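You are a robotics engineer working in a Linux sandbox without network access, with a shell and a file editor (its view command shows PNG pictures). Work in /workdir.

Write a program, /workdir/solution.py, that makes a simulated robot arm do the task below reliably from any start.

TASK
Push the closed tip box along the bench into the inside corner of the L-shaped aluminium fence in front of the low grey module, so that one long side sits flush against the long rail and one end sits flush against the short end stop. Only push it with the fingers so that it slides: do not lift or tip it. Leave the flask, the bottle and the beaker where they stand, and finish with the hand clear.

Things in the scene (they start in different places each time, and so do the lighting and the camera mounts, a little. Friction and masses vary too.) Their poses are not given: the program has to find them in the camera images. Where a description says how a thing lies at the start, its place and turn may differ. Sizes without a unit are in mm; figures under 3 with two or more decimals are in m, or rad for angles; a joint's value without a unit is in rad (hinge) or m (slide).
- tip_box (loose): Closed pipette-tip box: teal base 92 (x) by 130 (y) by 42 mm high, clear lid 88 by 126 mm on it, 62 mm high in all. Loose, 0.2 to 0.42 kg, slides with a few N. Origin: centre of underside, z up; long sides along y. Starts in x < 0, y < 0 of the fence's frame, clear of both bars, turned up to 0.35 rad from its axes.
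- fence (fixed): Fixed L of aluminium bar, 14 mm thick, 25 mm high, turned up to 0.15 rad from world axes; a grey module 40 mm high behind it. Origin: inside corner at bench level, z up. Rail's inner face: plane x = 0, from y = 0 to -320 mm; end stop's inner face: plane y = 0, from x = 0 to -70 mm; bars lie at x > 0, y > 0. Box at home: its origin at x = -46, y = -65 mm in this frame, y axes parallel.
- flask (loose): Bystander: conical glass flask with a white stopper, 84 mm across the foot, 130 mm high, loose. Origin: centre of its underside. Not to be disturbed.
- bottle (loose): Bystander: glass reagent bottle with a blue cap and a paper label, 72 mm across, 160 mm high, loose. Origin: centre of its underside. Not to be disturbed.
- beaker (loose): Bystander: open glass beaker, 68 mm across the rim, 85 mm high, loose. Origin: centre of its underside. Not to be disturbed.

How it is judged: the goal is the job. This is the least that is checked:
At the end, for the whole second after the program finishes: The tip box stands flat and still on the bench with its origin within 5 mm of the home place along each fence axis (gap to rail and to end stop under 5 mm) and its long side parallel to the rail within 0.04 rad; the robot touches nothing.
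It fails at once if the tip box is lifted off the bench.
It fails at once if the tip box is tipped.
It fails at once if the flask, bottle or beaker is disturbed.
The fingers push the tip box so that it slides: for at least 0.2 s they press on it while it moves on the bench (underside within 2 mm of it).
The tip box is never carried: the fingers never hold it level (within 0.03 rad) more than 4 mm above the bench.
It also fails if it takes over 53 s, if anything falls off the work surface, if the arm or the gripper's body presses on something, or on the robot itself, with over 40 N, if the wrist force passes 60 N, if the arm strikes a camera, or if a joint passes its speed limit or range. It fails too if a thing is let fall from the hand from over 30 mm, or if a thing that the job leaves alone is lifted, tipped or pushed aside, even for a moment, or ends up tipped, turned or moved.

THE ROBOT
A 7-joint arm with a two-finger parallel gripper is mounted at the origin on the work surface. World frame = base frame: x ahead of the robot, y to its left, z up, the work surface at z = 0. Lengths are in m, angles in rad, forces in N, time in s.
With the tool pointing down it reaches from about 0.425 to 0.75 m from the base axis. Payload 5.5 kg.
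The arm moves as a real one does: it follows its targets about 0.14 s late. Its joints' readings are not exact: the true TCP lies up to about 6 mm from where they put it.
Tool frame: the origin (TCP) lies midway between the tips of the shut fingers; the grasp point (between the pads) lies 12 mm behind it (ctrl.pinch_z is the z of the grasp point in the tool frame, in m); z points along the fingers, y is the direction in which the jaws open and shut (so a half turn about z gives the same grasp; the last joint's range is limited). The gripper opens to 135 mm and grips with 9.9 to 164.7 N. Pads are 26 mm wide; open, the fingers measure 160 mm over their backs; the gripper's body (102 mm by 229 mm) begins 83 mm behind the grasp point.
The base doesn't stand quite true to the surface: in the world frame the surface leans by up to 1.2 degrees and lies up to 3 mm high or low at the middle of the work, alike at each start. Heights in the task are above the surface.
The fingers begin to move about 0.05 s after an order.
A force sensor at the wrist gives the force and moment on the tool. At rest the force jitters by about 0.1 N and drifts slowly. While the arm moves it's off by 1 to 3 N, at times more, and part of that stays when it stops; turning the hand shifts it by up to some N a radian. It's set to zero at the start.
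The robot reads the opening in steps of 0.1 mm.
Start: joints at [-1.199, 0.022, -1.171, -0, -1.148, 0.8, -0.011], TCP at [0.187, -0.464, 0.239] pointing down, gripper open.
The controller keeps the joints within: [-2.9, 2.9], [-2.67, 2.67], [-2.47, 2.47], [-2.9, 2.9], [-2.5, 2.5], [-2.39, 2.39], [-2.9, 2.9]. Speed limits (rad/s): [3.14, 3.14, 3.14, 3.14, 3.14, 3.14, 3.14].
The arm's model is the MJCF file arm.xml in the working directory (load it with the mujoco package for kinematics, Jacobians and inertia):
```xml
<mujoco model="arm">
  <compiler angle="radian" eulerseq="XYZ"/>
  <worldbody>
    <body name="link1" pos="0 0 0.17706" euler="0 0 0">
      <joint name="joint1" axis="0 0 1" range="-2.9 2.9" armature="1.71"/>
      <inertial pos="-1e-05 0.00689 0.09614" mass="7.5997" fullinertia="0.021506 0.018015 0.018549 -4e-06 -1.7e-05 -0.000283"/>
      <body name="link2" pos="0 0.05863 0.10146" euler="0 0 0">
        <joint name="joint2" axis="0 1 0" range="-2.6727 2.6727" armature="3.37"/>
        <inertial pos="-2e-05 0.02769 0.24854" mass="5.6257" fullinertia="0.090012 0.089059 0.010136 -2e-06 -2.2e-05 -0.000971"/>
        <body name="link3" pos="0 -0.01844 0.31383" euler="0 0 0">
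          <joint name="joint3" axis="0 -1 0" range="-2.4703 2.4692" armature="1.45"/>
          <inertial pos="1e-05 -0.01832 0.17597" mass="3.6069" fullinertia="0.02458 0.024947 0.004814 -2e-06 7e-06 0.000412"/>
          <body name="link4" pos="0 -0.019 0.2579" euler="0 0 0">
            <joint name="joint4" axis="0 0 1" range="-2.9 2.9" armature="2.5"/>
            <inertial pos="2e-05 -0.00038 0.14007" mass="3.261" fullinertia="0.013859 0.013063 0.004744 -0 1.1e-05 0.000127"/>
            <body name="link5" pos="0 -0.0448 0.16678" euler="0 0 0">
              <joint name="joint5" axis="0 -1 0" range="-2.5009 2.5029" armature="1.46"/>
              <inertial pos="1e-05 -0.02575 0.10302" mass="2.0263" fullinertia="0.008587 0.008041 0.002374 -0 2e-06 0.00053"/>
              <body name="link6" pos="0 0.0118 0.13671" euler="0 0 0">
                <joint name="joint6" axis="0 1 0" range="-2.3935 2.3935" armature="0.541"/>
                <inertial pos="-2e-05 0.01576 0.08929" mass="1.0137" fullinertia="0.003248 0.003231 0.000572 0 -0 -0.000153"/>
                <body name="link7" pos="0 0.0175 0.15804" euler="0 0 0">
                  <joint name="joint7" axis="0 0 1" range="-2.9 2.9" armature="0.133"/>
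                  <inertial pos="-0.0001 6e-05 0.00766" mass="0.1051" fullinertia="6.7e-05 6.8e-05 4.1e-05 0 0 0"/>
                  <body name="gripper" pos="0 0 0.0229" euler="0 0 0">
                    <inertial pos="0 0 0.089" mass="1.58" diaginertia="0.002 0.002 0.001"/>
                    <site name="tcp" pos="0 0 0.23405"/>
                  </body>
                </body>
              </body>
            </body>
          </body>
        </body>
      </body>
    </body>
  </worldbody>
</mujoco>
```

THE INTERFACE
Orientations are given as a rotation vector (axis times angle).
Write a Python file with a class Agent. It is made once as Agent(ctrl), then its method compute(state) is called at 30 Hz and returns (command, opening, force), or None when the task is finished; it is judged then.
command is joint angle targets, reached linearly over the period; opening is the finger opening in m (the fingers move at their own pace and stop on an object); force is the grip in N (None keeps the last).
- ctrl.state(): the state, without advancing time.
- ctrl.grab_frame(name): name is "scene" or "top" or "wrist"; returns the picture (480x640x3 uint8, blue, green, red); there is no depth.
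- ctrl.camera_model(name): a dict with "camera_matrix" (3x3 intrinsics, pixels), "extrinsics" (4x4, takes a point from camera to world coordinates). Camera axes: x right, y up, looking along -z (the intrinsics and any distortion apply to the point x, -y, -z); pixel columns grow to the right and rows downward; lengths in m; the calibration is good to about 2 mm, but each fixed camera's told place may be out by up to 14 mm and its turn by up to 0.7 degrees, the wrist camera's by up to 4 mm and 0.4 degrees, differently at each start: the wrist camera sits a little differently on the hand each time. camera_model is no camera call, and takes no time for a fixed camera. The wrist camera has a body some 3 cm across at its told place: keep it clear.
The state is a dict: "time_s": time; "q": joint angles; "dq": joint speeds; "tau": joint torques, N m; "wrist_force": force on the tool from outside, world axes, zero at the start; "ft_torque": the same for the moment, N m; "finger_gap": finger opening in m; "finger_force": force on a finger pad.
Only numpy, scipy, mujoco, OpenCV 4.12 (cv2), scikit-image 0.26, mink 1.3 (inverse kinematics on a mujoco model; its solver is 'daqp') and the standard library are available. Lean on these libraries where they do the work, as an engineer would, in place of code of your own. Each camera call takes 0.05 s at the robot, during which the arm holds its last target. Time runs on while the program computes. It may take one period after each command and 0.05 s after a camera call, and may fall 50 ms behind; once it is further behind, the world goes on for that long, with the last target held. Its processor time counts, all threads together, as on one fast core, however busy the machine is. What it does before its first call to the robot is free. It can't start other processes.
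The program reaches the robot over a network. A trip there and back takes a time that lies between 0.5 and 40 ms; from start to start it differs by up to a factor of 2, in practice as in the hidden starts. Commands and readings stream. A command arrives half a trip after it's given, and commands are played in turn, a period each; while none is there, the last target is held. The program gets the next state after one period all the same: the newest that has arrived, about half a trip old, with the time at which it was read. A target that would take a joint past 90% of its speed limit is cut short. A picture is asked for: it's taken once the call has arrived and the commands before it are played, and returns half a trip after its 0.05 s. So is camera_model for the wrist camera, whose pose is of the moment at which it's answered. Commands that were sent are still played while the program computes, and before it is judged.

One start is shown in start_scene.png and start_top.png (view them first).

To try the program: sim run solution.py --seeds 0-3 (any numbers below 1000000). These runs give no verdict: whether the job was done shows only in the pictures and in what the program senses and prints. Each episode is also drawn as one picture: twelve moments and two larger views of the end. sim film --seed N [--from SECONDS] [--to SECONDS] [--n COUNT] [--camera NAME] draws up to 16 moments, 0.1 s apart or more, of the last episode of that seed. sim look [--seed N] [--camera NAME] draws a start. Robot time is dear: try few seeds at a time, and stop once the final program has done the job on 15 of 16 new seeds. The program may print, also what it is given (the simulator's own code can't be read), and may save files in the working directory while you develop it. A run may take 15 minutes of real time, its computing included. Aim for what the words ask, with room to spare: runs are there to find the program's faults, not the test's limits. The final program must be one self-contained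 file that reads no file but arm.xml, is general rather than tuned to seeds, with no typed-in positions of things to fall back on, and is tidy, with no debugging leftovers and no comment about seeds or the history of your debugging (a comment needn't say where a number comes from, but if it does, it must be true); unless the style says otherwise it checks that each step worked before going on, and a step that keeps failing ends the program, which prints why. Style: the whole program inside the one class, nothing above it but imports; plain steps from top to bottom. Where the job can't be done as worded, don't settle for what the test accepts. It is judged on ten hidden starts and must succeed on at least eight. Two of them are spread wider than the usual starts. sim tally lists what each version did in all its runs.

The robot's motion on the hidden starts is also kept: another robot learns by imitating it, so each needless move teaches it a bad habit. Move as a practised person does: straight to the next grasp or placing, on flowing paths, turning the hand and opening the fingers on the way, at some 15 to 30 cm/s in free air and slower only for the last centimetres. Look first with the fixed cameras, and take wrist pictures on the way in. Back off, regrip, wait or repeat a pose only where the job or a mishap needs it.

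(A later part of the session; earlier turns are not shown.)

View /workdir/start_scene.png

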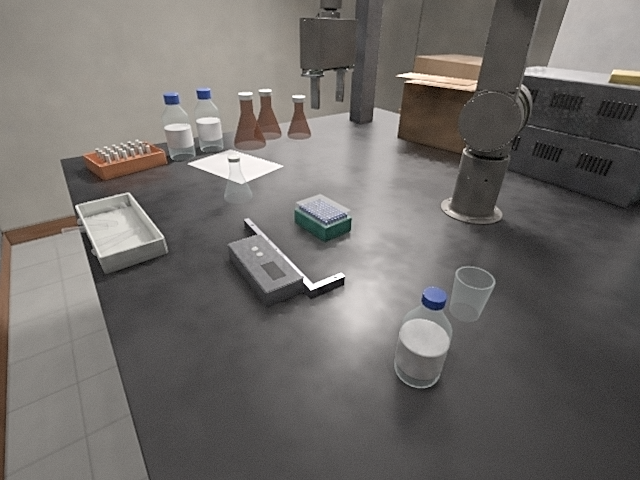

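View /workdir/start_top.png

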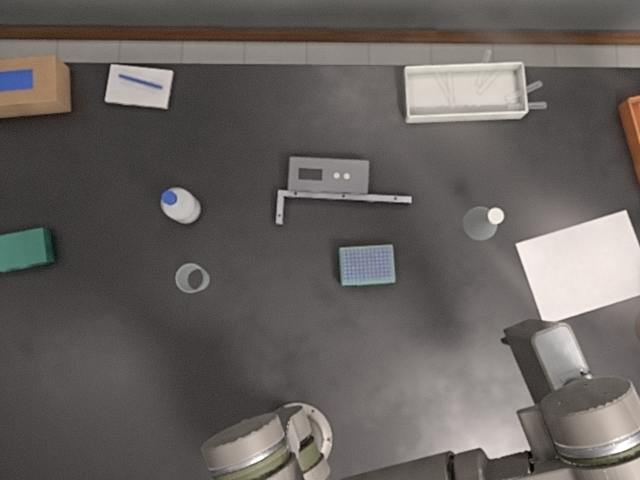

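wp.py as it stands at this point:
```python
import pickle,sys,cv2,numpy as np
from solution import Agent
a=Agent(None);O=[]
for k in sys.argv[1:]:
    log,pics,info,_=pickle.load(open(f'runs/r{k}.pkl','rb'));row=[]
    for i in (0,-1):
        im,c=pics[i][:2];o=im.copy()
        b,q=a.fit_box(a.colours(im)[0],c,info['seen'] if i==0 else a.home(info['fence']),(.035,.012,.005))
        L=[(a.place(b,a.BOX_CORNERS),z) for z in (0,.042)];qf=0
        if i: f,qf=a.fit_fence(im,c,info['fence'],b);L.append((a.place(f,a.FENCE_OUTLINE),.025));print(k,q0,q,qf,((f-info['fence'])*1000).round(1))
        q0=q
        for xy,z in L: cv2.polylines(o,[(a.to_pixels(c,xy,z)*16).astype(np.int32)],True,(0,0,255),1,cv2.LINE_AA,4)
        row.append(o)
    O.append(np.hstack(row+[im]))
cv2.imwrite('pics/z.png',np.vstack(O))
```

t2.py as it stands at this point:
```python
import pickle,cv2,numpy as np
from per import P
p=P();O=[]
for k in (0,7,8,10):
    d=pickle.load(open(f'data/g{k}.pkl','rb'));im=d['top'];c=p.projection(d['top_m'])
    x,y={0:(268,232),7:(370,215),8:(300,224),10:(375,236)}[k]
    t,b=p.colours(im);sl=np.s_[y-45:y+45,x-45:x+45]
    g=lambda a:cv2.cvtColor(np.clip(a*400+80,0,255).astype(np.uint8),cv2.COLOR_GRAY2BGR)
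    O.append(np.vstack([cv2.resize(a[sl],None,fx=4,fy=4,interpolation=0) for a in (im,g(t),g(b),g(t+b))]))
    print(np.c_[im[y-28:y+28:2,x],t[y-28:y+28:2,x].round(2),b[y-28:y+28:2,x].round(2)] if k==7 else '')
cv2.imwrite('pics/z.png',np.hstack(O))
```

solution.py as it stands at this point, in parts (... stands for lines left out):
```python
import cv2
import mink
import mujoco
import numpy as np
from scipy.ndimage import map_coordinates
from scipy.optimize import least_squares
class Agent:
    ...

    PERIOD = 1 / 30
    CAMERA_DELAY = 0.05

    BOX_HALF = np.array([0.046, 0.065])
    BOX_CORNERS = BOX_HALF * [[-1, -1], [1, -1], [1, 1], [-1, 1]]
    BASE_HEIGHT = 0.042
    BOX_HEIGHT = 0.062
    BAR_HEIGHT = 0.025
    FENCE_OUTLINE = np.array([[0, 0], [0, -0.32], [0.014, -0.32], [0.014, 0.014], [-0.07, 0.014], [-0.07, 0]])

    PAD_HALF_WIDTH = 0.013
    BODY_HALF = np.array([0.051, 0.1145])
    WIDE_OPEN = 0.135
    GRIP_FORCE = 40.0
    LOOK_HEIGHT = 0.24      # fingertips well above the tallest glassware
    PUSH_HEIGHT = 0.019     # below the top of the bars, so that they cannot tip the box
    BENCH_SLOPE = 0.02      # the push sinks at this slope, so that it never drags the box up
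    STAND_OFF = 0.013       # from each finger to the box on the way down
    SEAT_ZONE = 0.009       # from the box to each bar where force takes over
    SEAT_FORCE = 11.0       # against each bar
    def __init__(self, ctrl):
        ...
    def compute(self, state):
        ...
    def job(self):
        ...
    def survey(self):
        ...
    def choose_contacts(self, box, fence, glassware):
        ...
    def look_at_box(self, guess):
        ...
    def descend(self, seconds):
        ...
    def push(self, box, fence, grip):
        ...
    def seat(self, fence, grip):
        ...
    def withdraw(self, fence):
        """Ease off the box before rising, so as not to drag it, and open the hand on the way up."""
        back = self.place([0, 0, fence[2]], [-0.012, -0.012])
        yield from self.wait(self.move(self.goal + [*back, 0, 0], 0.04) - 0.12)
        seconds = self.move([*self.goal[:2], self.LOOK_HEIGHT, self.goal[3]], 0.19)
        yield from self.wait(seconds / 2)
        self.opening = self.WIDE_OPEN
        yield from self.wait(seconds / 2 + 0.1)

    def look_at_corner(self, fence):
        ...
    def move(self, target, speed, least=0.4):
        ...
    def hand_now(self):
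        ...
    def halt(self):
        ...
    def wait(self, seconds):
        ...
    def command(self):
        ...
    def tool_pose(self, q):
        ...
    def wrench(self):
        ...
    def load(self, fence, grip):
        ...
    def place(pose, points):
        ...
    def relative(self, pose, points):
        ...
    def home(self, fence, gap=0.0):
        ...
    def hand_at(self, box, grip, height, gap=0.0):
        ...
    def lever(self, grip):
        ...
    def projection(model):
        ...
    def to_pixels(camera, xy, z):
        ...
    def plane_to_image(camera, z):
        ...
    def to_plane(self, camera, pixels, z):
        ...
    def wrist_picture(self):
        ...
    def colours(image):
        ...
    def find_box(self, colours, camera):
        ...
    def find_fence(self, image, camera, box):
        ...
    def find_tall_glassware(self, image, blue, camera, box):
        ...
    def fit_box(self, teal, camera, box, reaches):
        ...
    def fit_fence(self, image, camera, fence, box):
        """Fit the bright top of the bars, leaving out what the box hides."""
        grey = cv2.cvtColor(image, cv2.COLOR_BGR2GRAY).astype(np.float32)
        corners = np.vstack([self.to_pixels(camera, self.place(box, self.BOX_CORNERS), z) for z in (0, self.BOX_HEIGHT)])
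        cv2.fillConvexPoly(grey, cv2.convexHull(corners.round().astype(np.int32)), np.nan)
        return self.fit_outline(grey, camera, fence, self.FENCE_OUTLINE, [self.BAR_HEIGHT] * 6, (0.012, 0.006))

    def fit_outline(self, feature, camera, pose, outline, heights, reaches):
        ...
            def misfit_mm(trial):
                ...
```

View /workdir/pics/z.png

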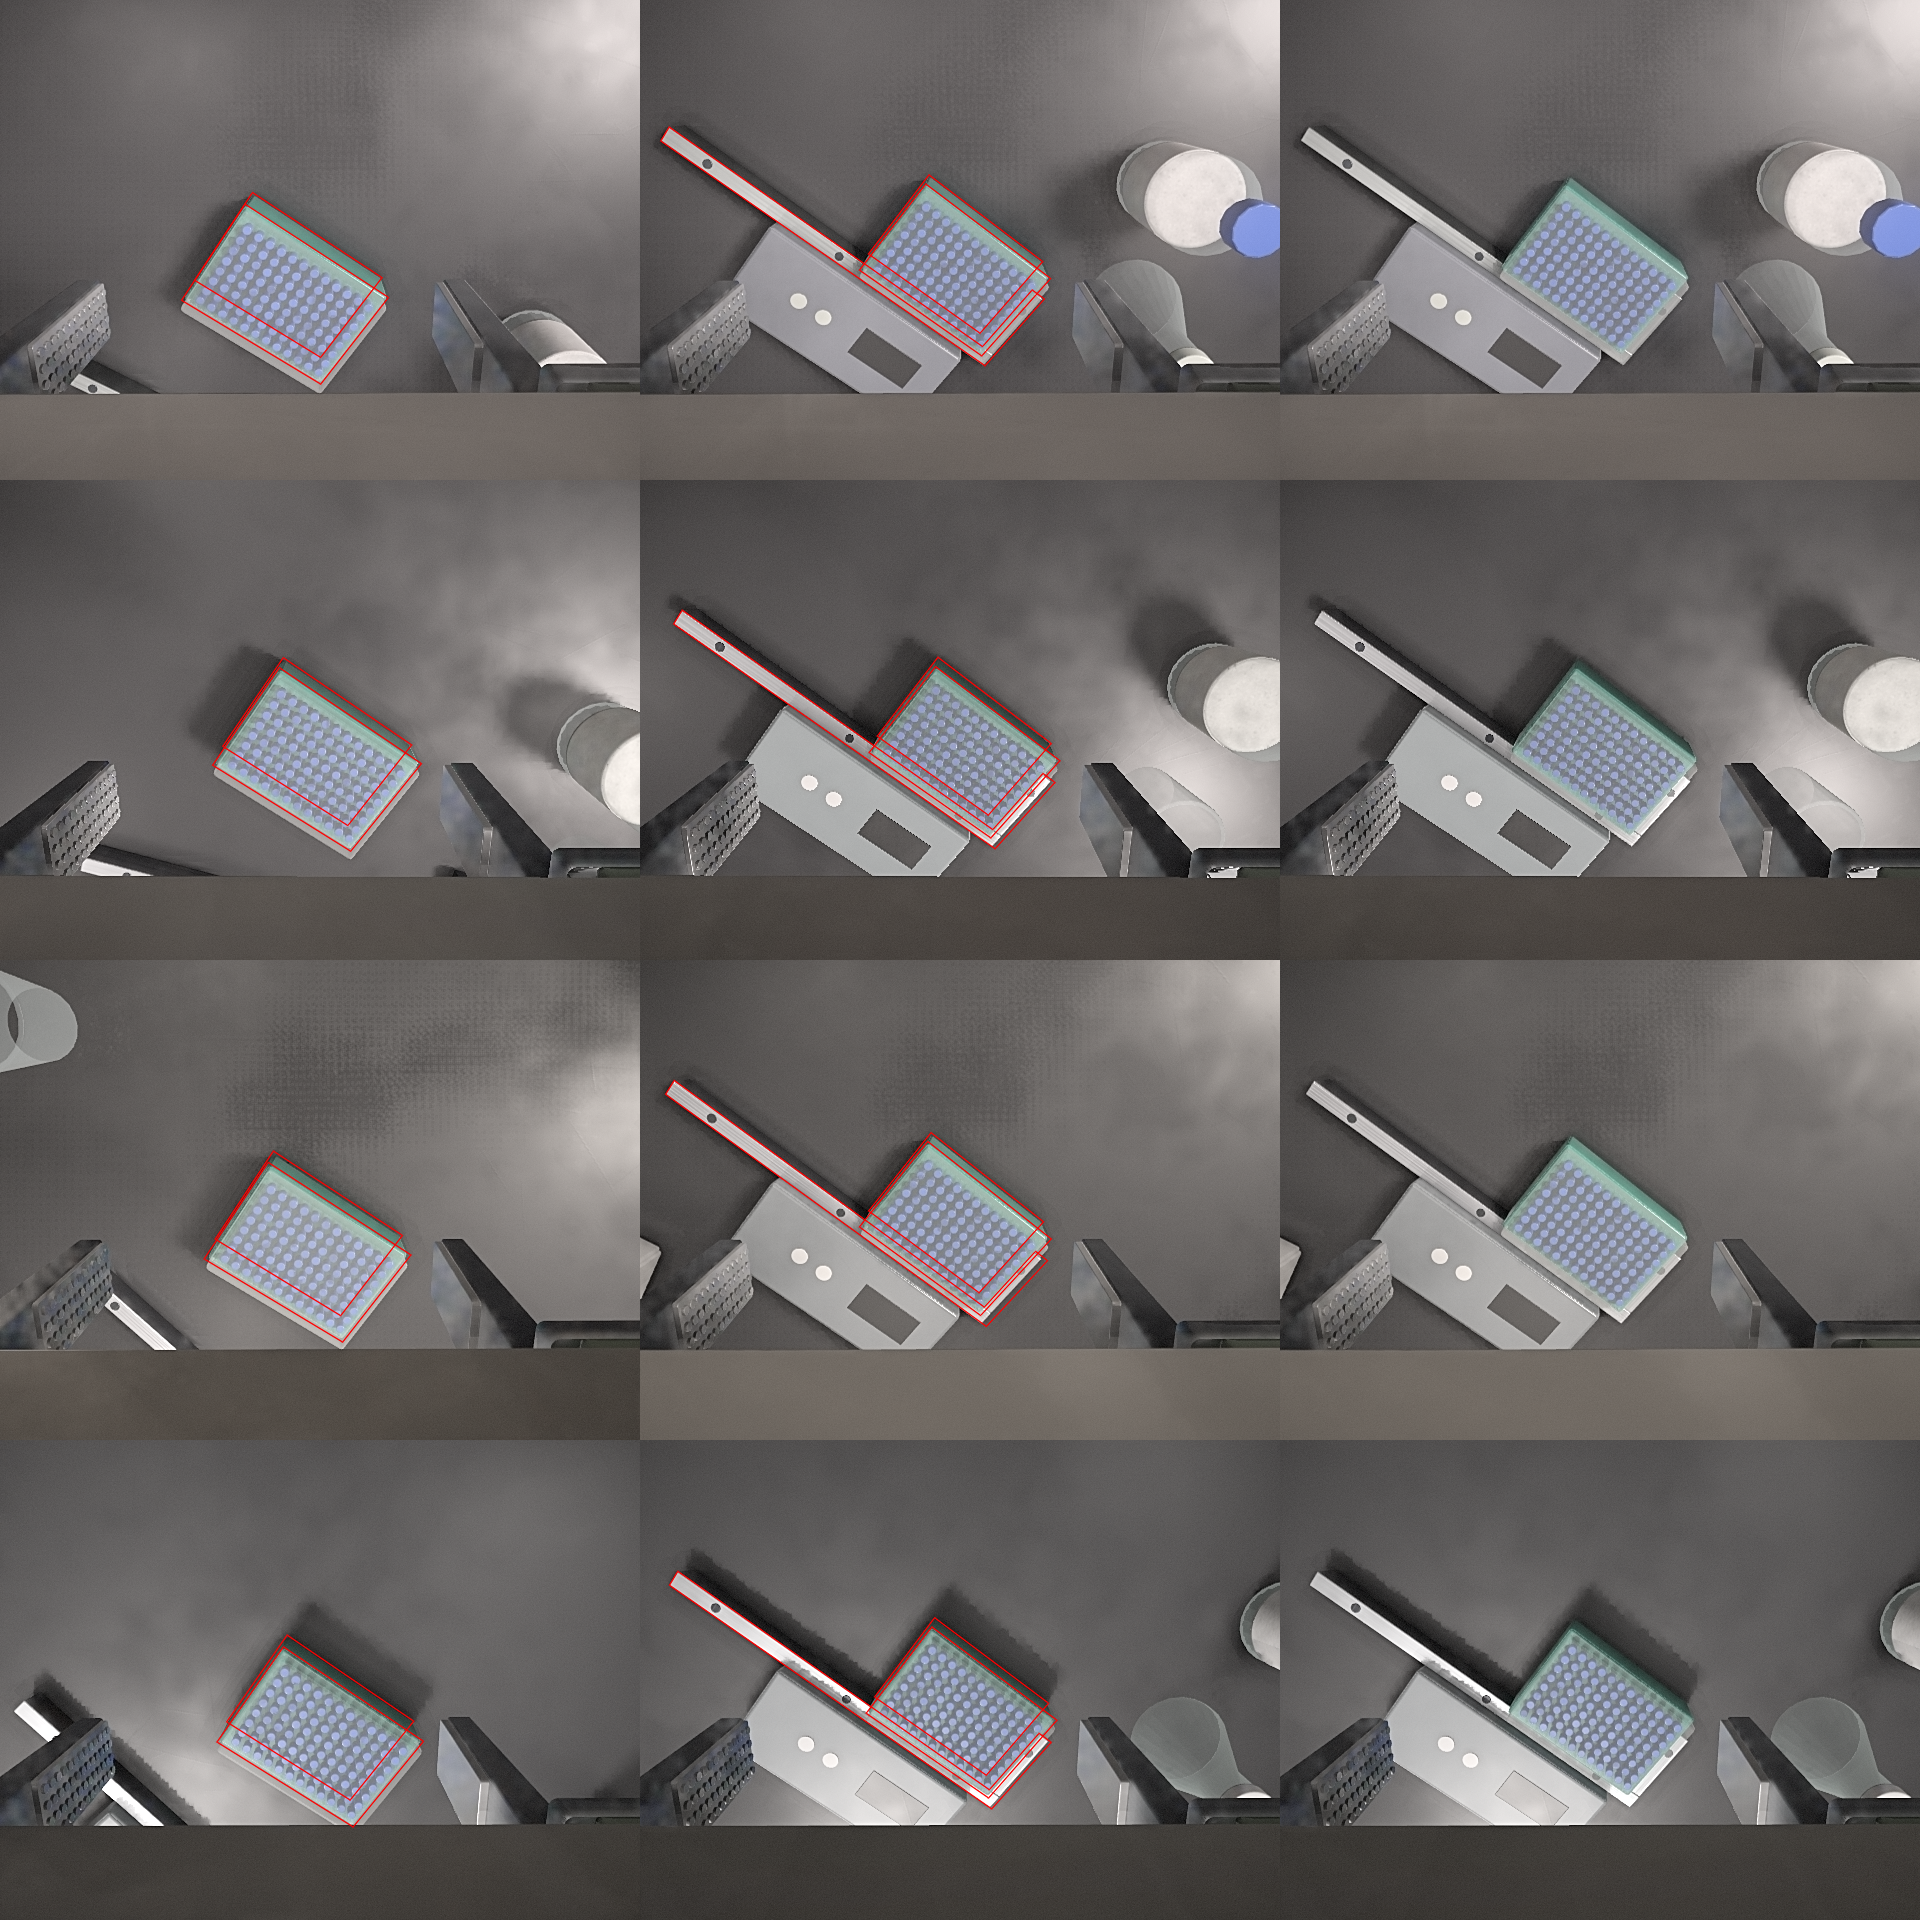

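```bash
cd /workdir; python - <<'E'
s=open('solution.py').read()
def rep(a,b):
    global s
    assert s.count(a)==1,a
    s=s.replace(a,b)
rep("for z in (0, self.BOX_HEIGHT)]","for z in (0, self.BASE_HEIGHT)]");rep("    BOX_HEIGHT = 0.062\n","")
rep("what the box hides","what the box's base hides")
rep('''        """Ease off the box before rising, so as not to drag it, and open the hand on the way up."""
        back = self.place([0, 0, fence[2]], [-0.012, -0.012])
''','''        """Let go and rise. Parting the fingers first rubs the box towards the bars, never away."""
        self.opening += 0.024
        back = self.place([0, 0, fence[2]], [-0.01, -0.01])
''')
open('solution.py','w').write(s)
d=open('devtail.py').read()
d+='''
    def job(s):
        try: yield from super().job()
        except RuntimeError as e: print('Stopped',e)
        if CLOSE:
            s.phase='dev'; f=s.info['fence']; h=f[2]+0.62
            c=s.place(f,[0,0]); yield from s.wait(s.move([*s.place([*c,h],[0.088,0.017]),0.18,h],0.15)+0.4)
            s.info['close']=Base.wrist_picture(s)
'''
open('devtail.py','w').write(d)
E
cat > gaps.py <<'E'
import pickle,glob,numpy as np
from solution import Agent
a=Agent(None)
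for f in sorted(glob.glob('runs/*')):
    log,pics,info,_=pickle.load(open(f,'rb'))
    for im,c,*_ in pics[1:]:
        b,q=a.fit_box(a.colours(im)[0],c,a.home(info['fence']),(.035,.012,.005));fe,qf=a.fit_fence(im,c,info['fence'],b)
        print(f,((-a.BOX_HALF-a.relative(fe,b[:2]))*1000).round(1),round(b[2]-fe[2],3),round(q,2),round(qf,2))
E
python gaps.py; mkdir -p old; mv runs/* old/
cat > cl.py <<'E'
import pickle,glob,cv2,numpy as np
from solution import Agent
a=Agent(None);O=[]
for f in sorted(glob.glob('runs/*')):
    log,pics,info,_=pickle.load(open(f,'rb'));im,c=info['close'];fe=info['fence']
    k=.00025;cs,sn=np.cos(fe[2])*k,np.sin(fe[2])*k;x,y=a.place(fe,[.04,.04])
    o=cv2.warpPerspective(im,a.plane_to_image(c,.025)@[[sn,-cs,x],[-cs,-sn,y],[0,0,1]],(800,600),flags=cv2.INTER_CUBIC|cv2.WARP_INVERSE_MAP)
    cv2.line(o,(10,20),(30,20),(0,0,255),3);cv2.putText(o,'5mm '+f,(40,25),0,.6,(0,0,255));O.append(o)
    W=[l[4][0] for l in log if l[0]=='with'][:14];print(f,np.min(W,axis=0).round(1),np.max(W,axis=0).round(1))
cv2.imwrite('pics/z.png',np.vstack([np.hstack(O[i:i+2]) for i in range(0,len(O),2)]))
E
(cat solution.py devtail.py; echo CLOSE=True) > dev.py; sim run dev.py --seeds 10,20,21,22; python cl.py
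```

View /workdir/pics/z.png

```text
runs/r4476.pkl [-0.3 -0.3] -0.003 1.0 0.74
runs/r6202.pkl [-0.9 -0.6] -0.0 0.91 0.73
runs/r8385.pkl [-0.9 -1.3] -0.004 0.94 0.69
runs/r8385.pkl [-1.1 -1.5] -0.011 0.91 0.72
runs/r8385.pkl [-1.1 -1.5] -0.002 0.9 0.72
runs/r8614.pkl [-0.3 -0.2] 0.002 0.99 0.75
seed 10: ran (11.8 s)
  peaks (forces smoothed over 0.04 s; joint_speed as a share of its limit): {'wrist_N': 18.29, 'joint_speed': 0.27}
  printed:
    Box is home: gap to rail -1.0 mm, to end stop -1.3 mm, turn -0.004 rad
    seated at [1.6 5.4] 0.006 open 0.08 minFz -2.6
    log 8385 t 10.34 {'start': 65, 'desc': 21, 'push': 66, 'seat': 45, 'with': 47}
seed 20: ran (12.49 s, 0.07 s of it while the program computed)
  peaks (forces smoothed over 0.04 s; joint_speed as a share of its limit): {'wrist_N': 18.39, 'joint_speed': 0.26}
  printed:
    Box is home: gap to rail -0.2 mm, to end stop -0.1 mm, turn 0.003 rad
    seated at [2.9 0.4] -0.044 open 0.08 minFz -2.2
    log 5921 t 11.05 {'start': 72, 'desc': 21, 'push': 69, 'seat': 54, 'with': 47}
seed 21: ran (12.14 s, 0.09 s of it while the program computed)
  peaks (forces smoothed over 0.04 s; joint_speed as a share of its limit): {'wrist_N': 22.14, 'joint_speed': 0.25}
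  printed:
    Box is home: gap to rail -2.3 mm, to end stop -2.4 mm, turn 0.016 rad
    seated at [ 4.  -1.8] 0.044 open 0.08 minFz -2.5
    log 5234 t 10.7 {'start': 84, 'desc': 21, 'push': 48, 'seat': 52, 'with': 47}
seed 22: ran (11.37 s)
  peaks (forces smoothed over 0.04 s; joint_speed as a share of its limit): {'wrist_N': 21.07, 'joint_speed': 0.23}
  printed:
    Box is home: gap to rail -1.0 mm, to end stop -0.9 mm, turn -0.003 rad
    seated at [4.5 0.8] 0.012 open 0.08 minFz -3.0
    log 1986 t 9.91 {'start': 71, 'desc': 21, 'push': 46, 'seat': 45, 'with': 47}
seed 10 drawn, picture: /workdir/pics/film_25_10.png
seed 20 drawn, picture: /workdir/pics/film_25_20.png
seed 21 drawn, picture: /workdir/pics/film_25_21.png
seed 22 drawn, picture: /workdir/pics/film_25_22.png
4 run
runs/r1986.pkl [-2.  -1.2] [10.1 15.3]
runs/r5234.pkl [-2.1 -1.9] [9.5 8.2]
runs/r5921.pkl [-2.2 -1.9] [10.5 12.6]
runs/r8385.pkl [-1.3 -1.5] [12.2 10.9]
```

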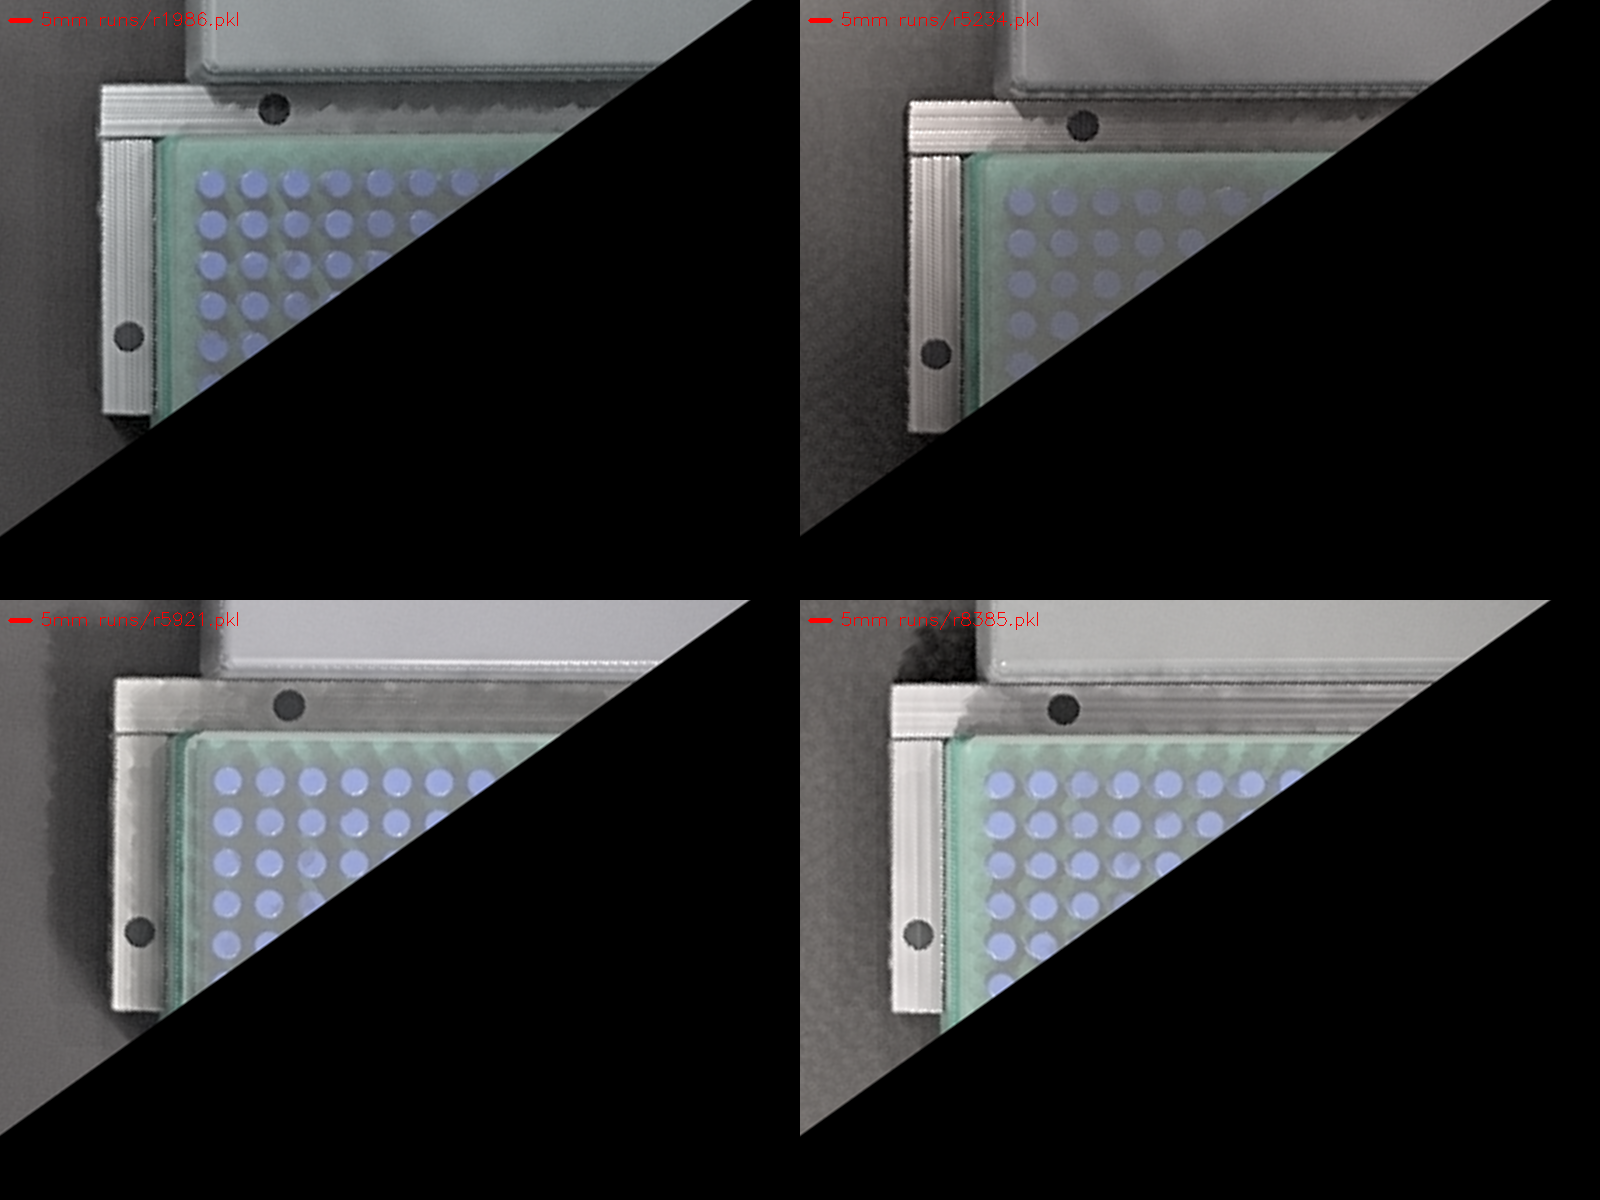

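```bash
cd /workdir; python wp.py 5234 1986; cp pics/z.png pics/z1.png; mv runs/* old/
(sed 's/for shift in (0, .*):/for shift in (-0.02,):/' solution.py; cat devtail.py; echo CLOSE=True) > devA.py
(sed 's/for shift in (0, .*):/for shift in (0.015,):/' solution.py; cat devtail.py; echo CLOSE=True) > devB.py
(cat solution.py devtail.py; cat <<'E'
    def seat(s,*a):
        s.phase='seat'
        if not hasattr(s,'once'):
            s.once=1; yield from s.wait(0.15); return True
        return (yield from Base.seat(s,*a))
CLOSE=True
E
) > devC.py
sim run devA.py --seeds 23 | grep -v drawn; sim run devB.py --seeds 24,26| grep -v drawn; sim run devC.py --seeds 25| grep -v drawn; python cl.py
```

View /workdir/pics/z1.png

View /workdir/pics/z.png

```text
5234 1.0 0.625 0.6633165829145728 [-0.9 -1.9  2.4]
1986 0.9038461538461539 0.9903846153846154 0.7035175879396985 [ 1.9 -0.7  6.6]
seed 23: ran (11.43 s)
  peaks (forces smoothed over 0.04 s; joint_speed as a share of its limit): {'wrist_N': 18.34, 'joint_speed': 0.27}
  printed:
    Box is home: gap to rail -1.4 mm, to end stop 1.2 mm, turn -0.007 rad
    seated at [-0.8  1.5] -0.025 open 0.08 minFz -2.3
    log 3311 t 9.98 {'start': 72, 'desc': 21, 'push': 50, 'seat': 43, 'with': 47}
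1 run
seed 24: ran (11.9 s)
  peaks (forces smoothed over 0.04 s; joint_speed as a share of its limit): {'wrist_N': 23.36, 'joint_speed': 0.23}
  printed:
    Box is home: gap to rail -1.3 mm, to end stop -0.5 mm, turn -0.002 rad
    seated at [10.5  4.4] 0.036 open 0.086 minFz -2.3
    log 2827 t 10.44 {'start': 64, 'desc': 21, 'push': 54, 'seat': 62, 'with': 47}
seed 26: ran (11.33 s)
  peaks (forces smoothed over 0.04 s; joint_speed as a share of its limit): {'wrist_N': 18.28, 'joint_speed': 0.24}
  printed:
    Box is home: gap to rail 0.7 mm, to end stop 0.1 mm, turn 0.006 rad
    seated at [2.5 3.4] 0.035 open 0.086 minFz -4.3
    log 4280 t 9.88 {'start': 61, 'desc': 21, 'push': 52, 'seat': 49, 'with': 47}
2 run
seed 25: ran (16.77 s, 0.1 s of it while the program computed)
  peaks (forces smoothed over 0.04 s; joint_speed as a share of its limit): {'wrist_N': 15.53, 'joint_speed': 0.25}
  printed:
    Box is not home yet: gap to rail 15.2 mm, to end stop 15.3 mm, turn -0.030 rad
    Box is home: gap to rail -1.1 mm, to end stop -0.7 mm, turn -0.008 rad
    seated at [2.1 2.8] 0.07 open 0.08 minFz -4.2
    log 330 t 15.31 {'start': 66, 'desc': 61, 'push': 78, 'seat': 90, 'with': 92}
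1 run
runs/r2827.pkl [-2.3 -1.7] [10.5 17.3]
runs/r330.pkl [-0.8 -1.3] [0.5 0.5]
runs/r3311.pkl [-2.6 -1.4] [ 9.  10.5]
runs/r4280.pkl [-1.4 -1.2] [10.7 13. ]
```

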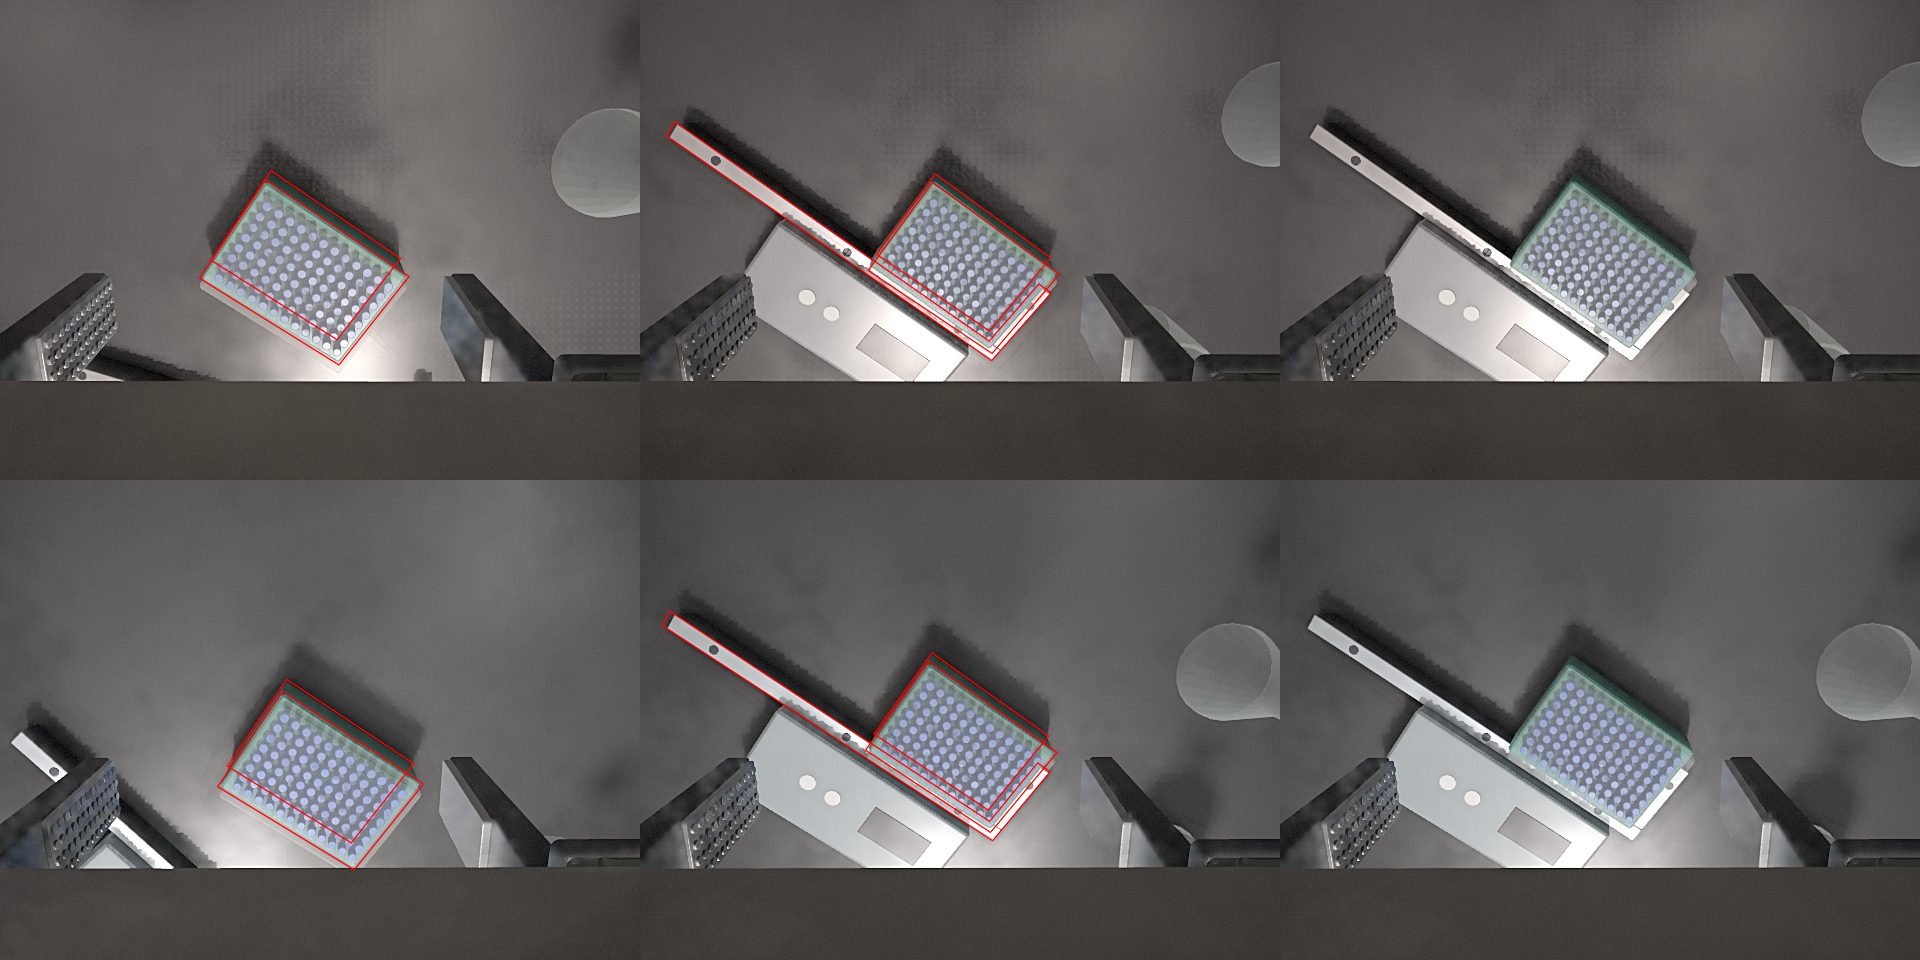

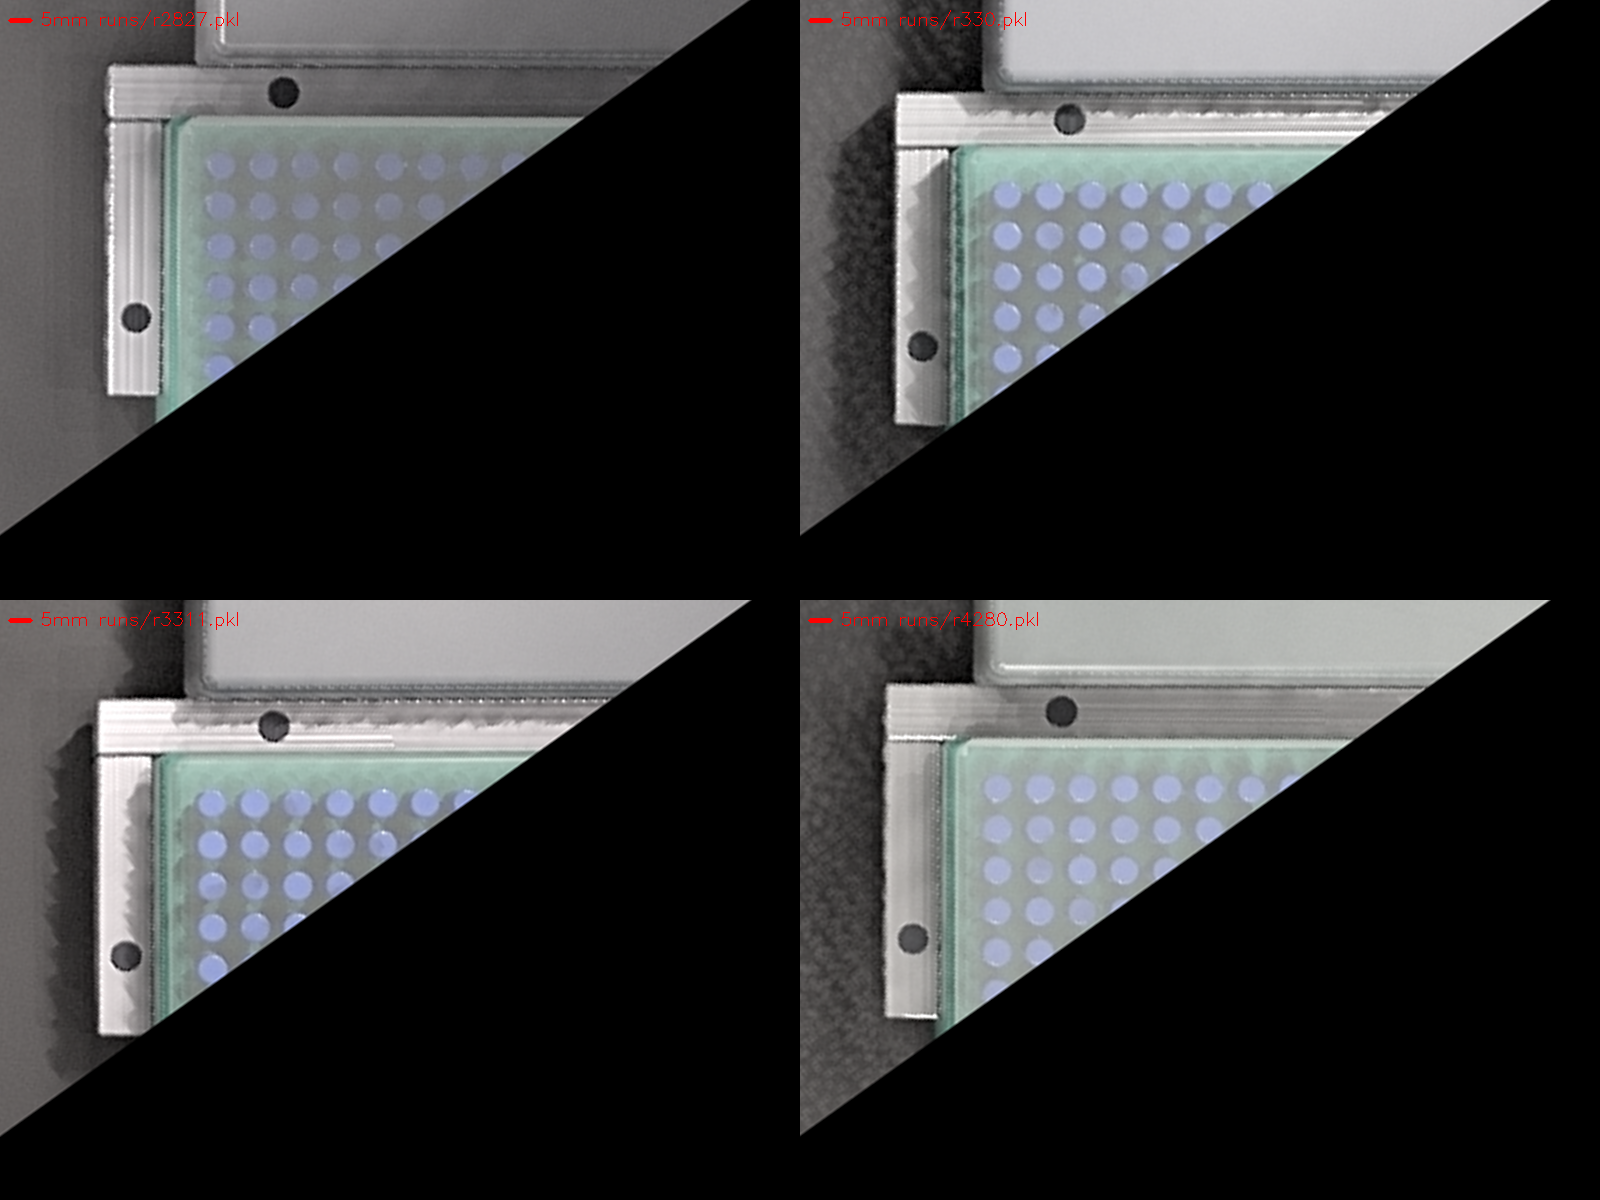

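```bash
cd /workdir; mv runs/* old/; for s in $(seq 200 259); do p=$(sim look --seed $s --camera top | awk '{print $2}'); mv $p looks/t$s.png; done
cat > stress.py <<'E'
import pickle,glob,cv2,numpy as np
from solution import Agent
np.set_printoptions(precision=2,suppress=True,linewidth=200)
D=[pickle.load(open(f'data/g{k}.pkl','rb')) for k in range(12)]
class C:
    def camera_model(s,n): return s.m
    def grab_frame(s,n): return s.im
c=C();a=Agent(c);rows=[]
for k,(c.im,c.m) in enumerate([(d['top'],d['top_m']) for d in D]+[(cv2.imread(f),D[10]['top_m']) for f in sorted(glob.glob('looks/*'))]):
    try:
        b,f,G=a.survey();g,o=a.choose_contacts(b,f,G);cam=a.projection(c.m)
        path=np.linspace(a.hand_at(b,g,0,a.STAND_OFF),a.hand_at(a.home(f),g,0),8)
        room=min(np.linalg.norm(np.maximum(np.abs(a.relative(h[[0,1,3]],x))-a.BODY_HALF,0))-r for h in path for x,r in G)
        rows.append([*a.relative(f,b[:2])*1000,b[2]-f[2],*b[:2],f[2],a.fit_box(a.colours(c.im)[0],cam,b,(.006,))[1],a.find_fence(c.im,cam,b)[1],room*1000,g[2],sum(r>.03 for x,r in G),sum(r<.03 for x,r in G)])
    except RuntimeError as e: print(k,e)
R=np.array(rows);print(len(R));print(R.min(0));print(R.max(0));print(np.sort(R[:,8])[:10])
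rng=np.random.default_rng(0)
for norm in (0,1):
  for reaches in ((.035,.012,.005),(.045,.02,.005)):
    bad=0;n=0;Q=[];E=[]
    for fn in sorted(glob.glob('old/*')):
        log,pics,info,_=pickle.load(open(fn,'rb'))
        def feat(im):
            t=a.colours(im)[0]
            return t/(cv2.GaussianBlur(cv2.cvtColor(im,6),(0,0),1)+np.float32(40)) if norm else t
        im,cam=pics[0][:2];t=feat(im);b0,q=a.fit_box(t,cam,info['seen'],reaches);Q.append(q)
        for th in np.arange(8)*np.pi/4+.3:
            b,q=a.fit_box(t,cam,b0+[.04*np.cos(th),.04*np.sin(th),rng.normal()*.03],reaches);n+=1;bad+=np.linalg.norm(b-b0)>.012 or np.linalg.norm((b-b0)[:2])>.002
        im,cam=pics[-1][:2];b,q=a.fit_box(feat(im),cam,a.home(info['fence']),reaches);fe,_=a.fit_fence(im,cam,info['fence'],b);Q.append(q)
        E.append([*(-a.BOX_HALF-a.relative(fe,b[:2]))*1000,(b[2]-fe[2])*1000])
    print(norm,reaches,bad,n,min(Q),np.mean(E,0),np.std(E,0),np.abs(E).max(0))
# reach
for bx,by in((.36,.2),(.36,0),(.36,-.3),(.42,.1),(.66,.2),(.66,-.3)):
  for yaw in(-.6,.6):
    a=Agent(c);a.commanded.update(D[0]['st']['q']);T=a.tool_pose(D[0]['st']['q']);a.goal=np.array([*T[:3,3],np.arctan2(-T[1,0],-T[0,0])]);a.opening=0
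    b=np.array([bx,by,yaw]);g,_=a.choose_contacts(b,np.array([bx+.1,by+.1,0]),[]);Q=[]
    for h in (a.hand_at(b,g,.24,.013),a.hand_at(b,g,.019,.013)): Q+=[q[0] for q in a.wait(a.move(h,.21)+.05)]
    Q=np.array(Q);print(bx,by,yaw,Q[-1],np.abs(Q).max(0),np.abs(np.diff(Q,axis=0)).max().round(3)*30,np.linalg.norm(a.tool_pose(Q[-1])[:3,3]-h[:3]).round(4))
E
python stress.py
```

```text
120
[-168.35 -222.78   -0.35    0.42   -0.26   -0.18    0.58    0.73   23.68    0.53    1.      1.  ]
[-133.73 -130.05    0.34    0.6     0.09    0.14    0.99    0.9   312.89    0.97    1.      2.  ]
[23.68 27.18 31.26 31.77 33.42 33.73 34.84 35.39 39.93 42.08]
0 (0.035, 0.012, 0.005) 24 88 0.625 [-0.84 -0.53  0.16] [0.74 0.84 6.4 ] [ 2.28  2.36 16.09]
0 (0.045, 0.02, 0.005) 0 88 0.6442307692307693 [-0.83 -0.54 -1.17] [0.71 0.88 5.35] [2.08 2.53 8.97]
1 (0.035, 0.012, 0.005) 21 88 0.8653846153846154 [ 0.03  0.36 -2.45] [0.62 0.65 3.75] [1.58 1.92 8.  ]
1 (0.045, 0.02, 0.005) 0 88 0.8461538461538461 [ 0.04  0.39 -2.49] [0.62 0.64 3.42] [1.6  1.96 7.07]
0.36 0.2 -0.6 [ 0.54 -0.41 -1.98  0.   -1.24  0.32  0.53] [1.2  0.62 1.98 0.   1.49 0.8  0.53] 1.17 0.0
0.36 0.2 0.6 [ 0.34 -0.31 -1.91  0.   -1.2   0.34 -0.88] [1.2  0.5  1.91 0.   1.42 0.8  0.88] 1.02 0.0
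0.36 0 -0.6 [-0.08 -0.58 -2.1   0.   -1.32  0.31 -0.1 ] [1.2  0.6  2.1  0.   1.44 0.8  0.22] 0.9299999999999999 0.0
0.36 0 0.6 [-0.21 -0.36 -1.95  0.   -1.22  0.33 -1.43] [1.2  0.39 1.95 0.   1.35 0.8  1.43] 0.8099999999999999 0.0
0.36 -0.3 -0.6 [-0.84 -0.14 -1.78  0.   -1.13  0.38 -0.86] [1.2  0.19 1.78 0.   1.24 0.8  0.86] 0.96 0.0
0.36 -0.3 0.6 [-0.82  0.09 -1.56  0.   -1.04  0.45 -2.04] [1.2  0.09 1.56 0.   1.15 0.82 2.04] 1.14 0.0
0.42 0.1 -0.6 [ 0.21 -0.35 -1.95  0.   -1.22  0.33  0.2 ] [1.2  0.48 1.95 0.   1.41 0.8  0.2 ] 0.96 0.0
0.42 0.1 0.6 [ 0.06 -0.19 -1.82  0.   -1.15  0.36 -1.16] [1.2  0.35 1.82 0.   1.34 0.8  1.16] 0.8099999999999999 0.0
0.66 0.2 -0.6 [ 0.29  0.38 -1.24  0.   -0.91  0.6   0.27] [1.2  0.38 1.38 0.   1.28 0.99 0.32] 0.7799999999999999 0.0
0.66 0.2 0.6 [ 0.19  0.51 -1.09  0.   -0.86  0.69 -1.03] [1.2  0.51 1.33 0.   1.24 1.09 1.03] 0.72 0.0
0.66 -0.3 -0.6 [-0.5   0.53 -1.07  0.   -0.85  0.7  -0.52] [1.2  0.53 1.17 0.   1.15 1.11 0.52] 0.63 0.0
0.66 -0.3 0.6 [-0.52  0.77 -0.77  0.   -0.71  0.89 -1.74] [1.2  0.84 1.17 0.   1.15 1.41 1.74] 0.99 0.0
```

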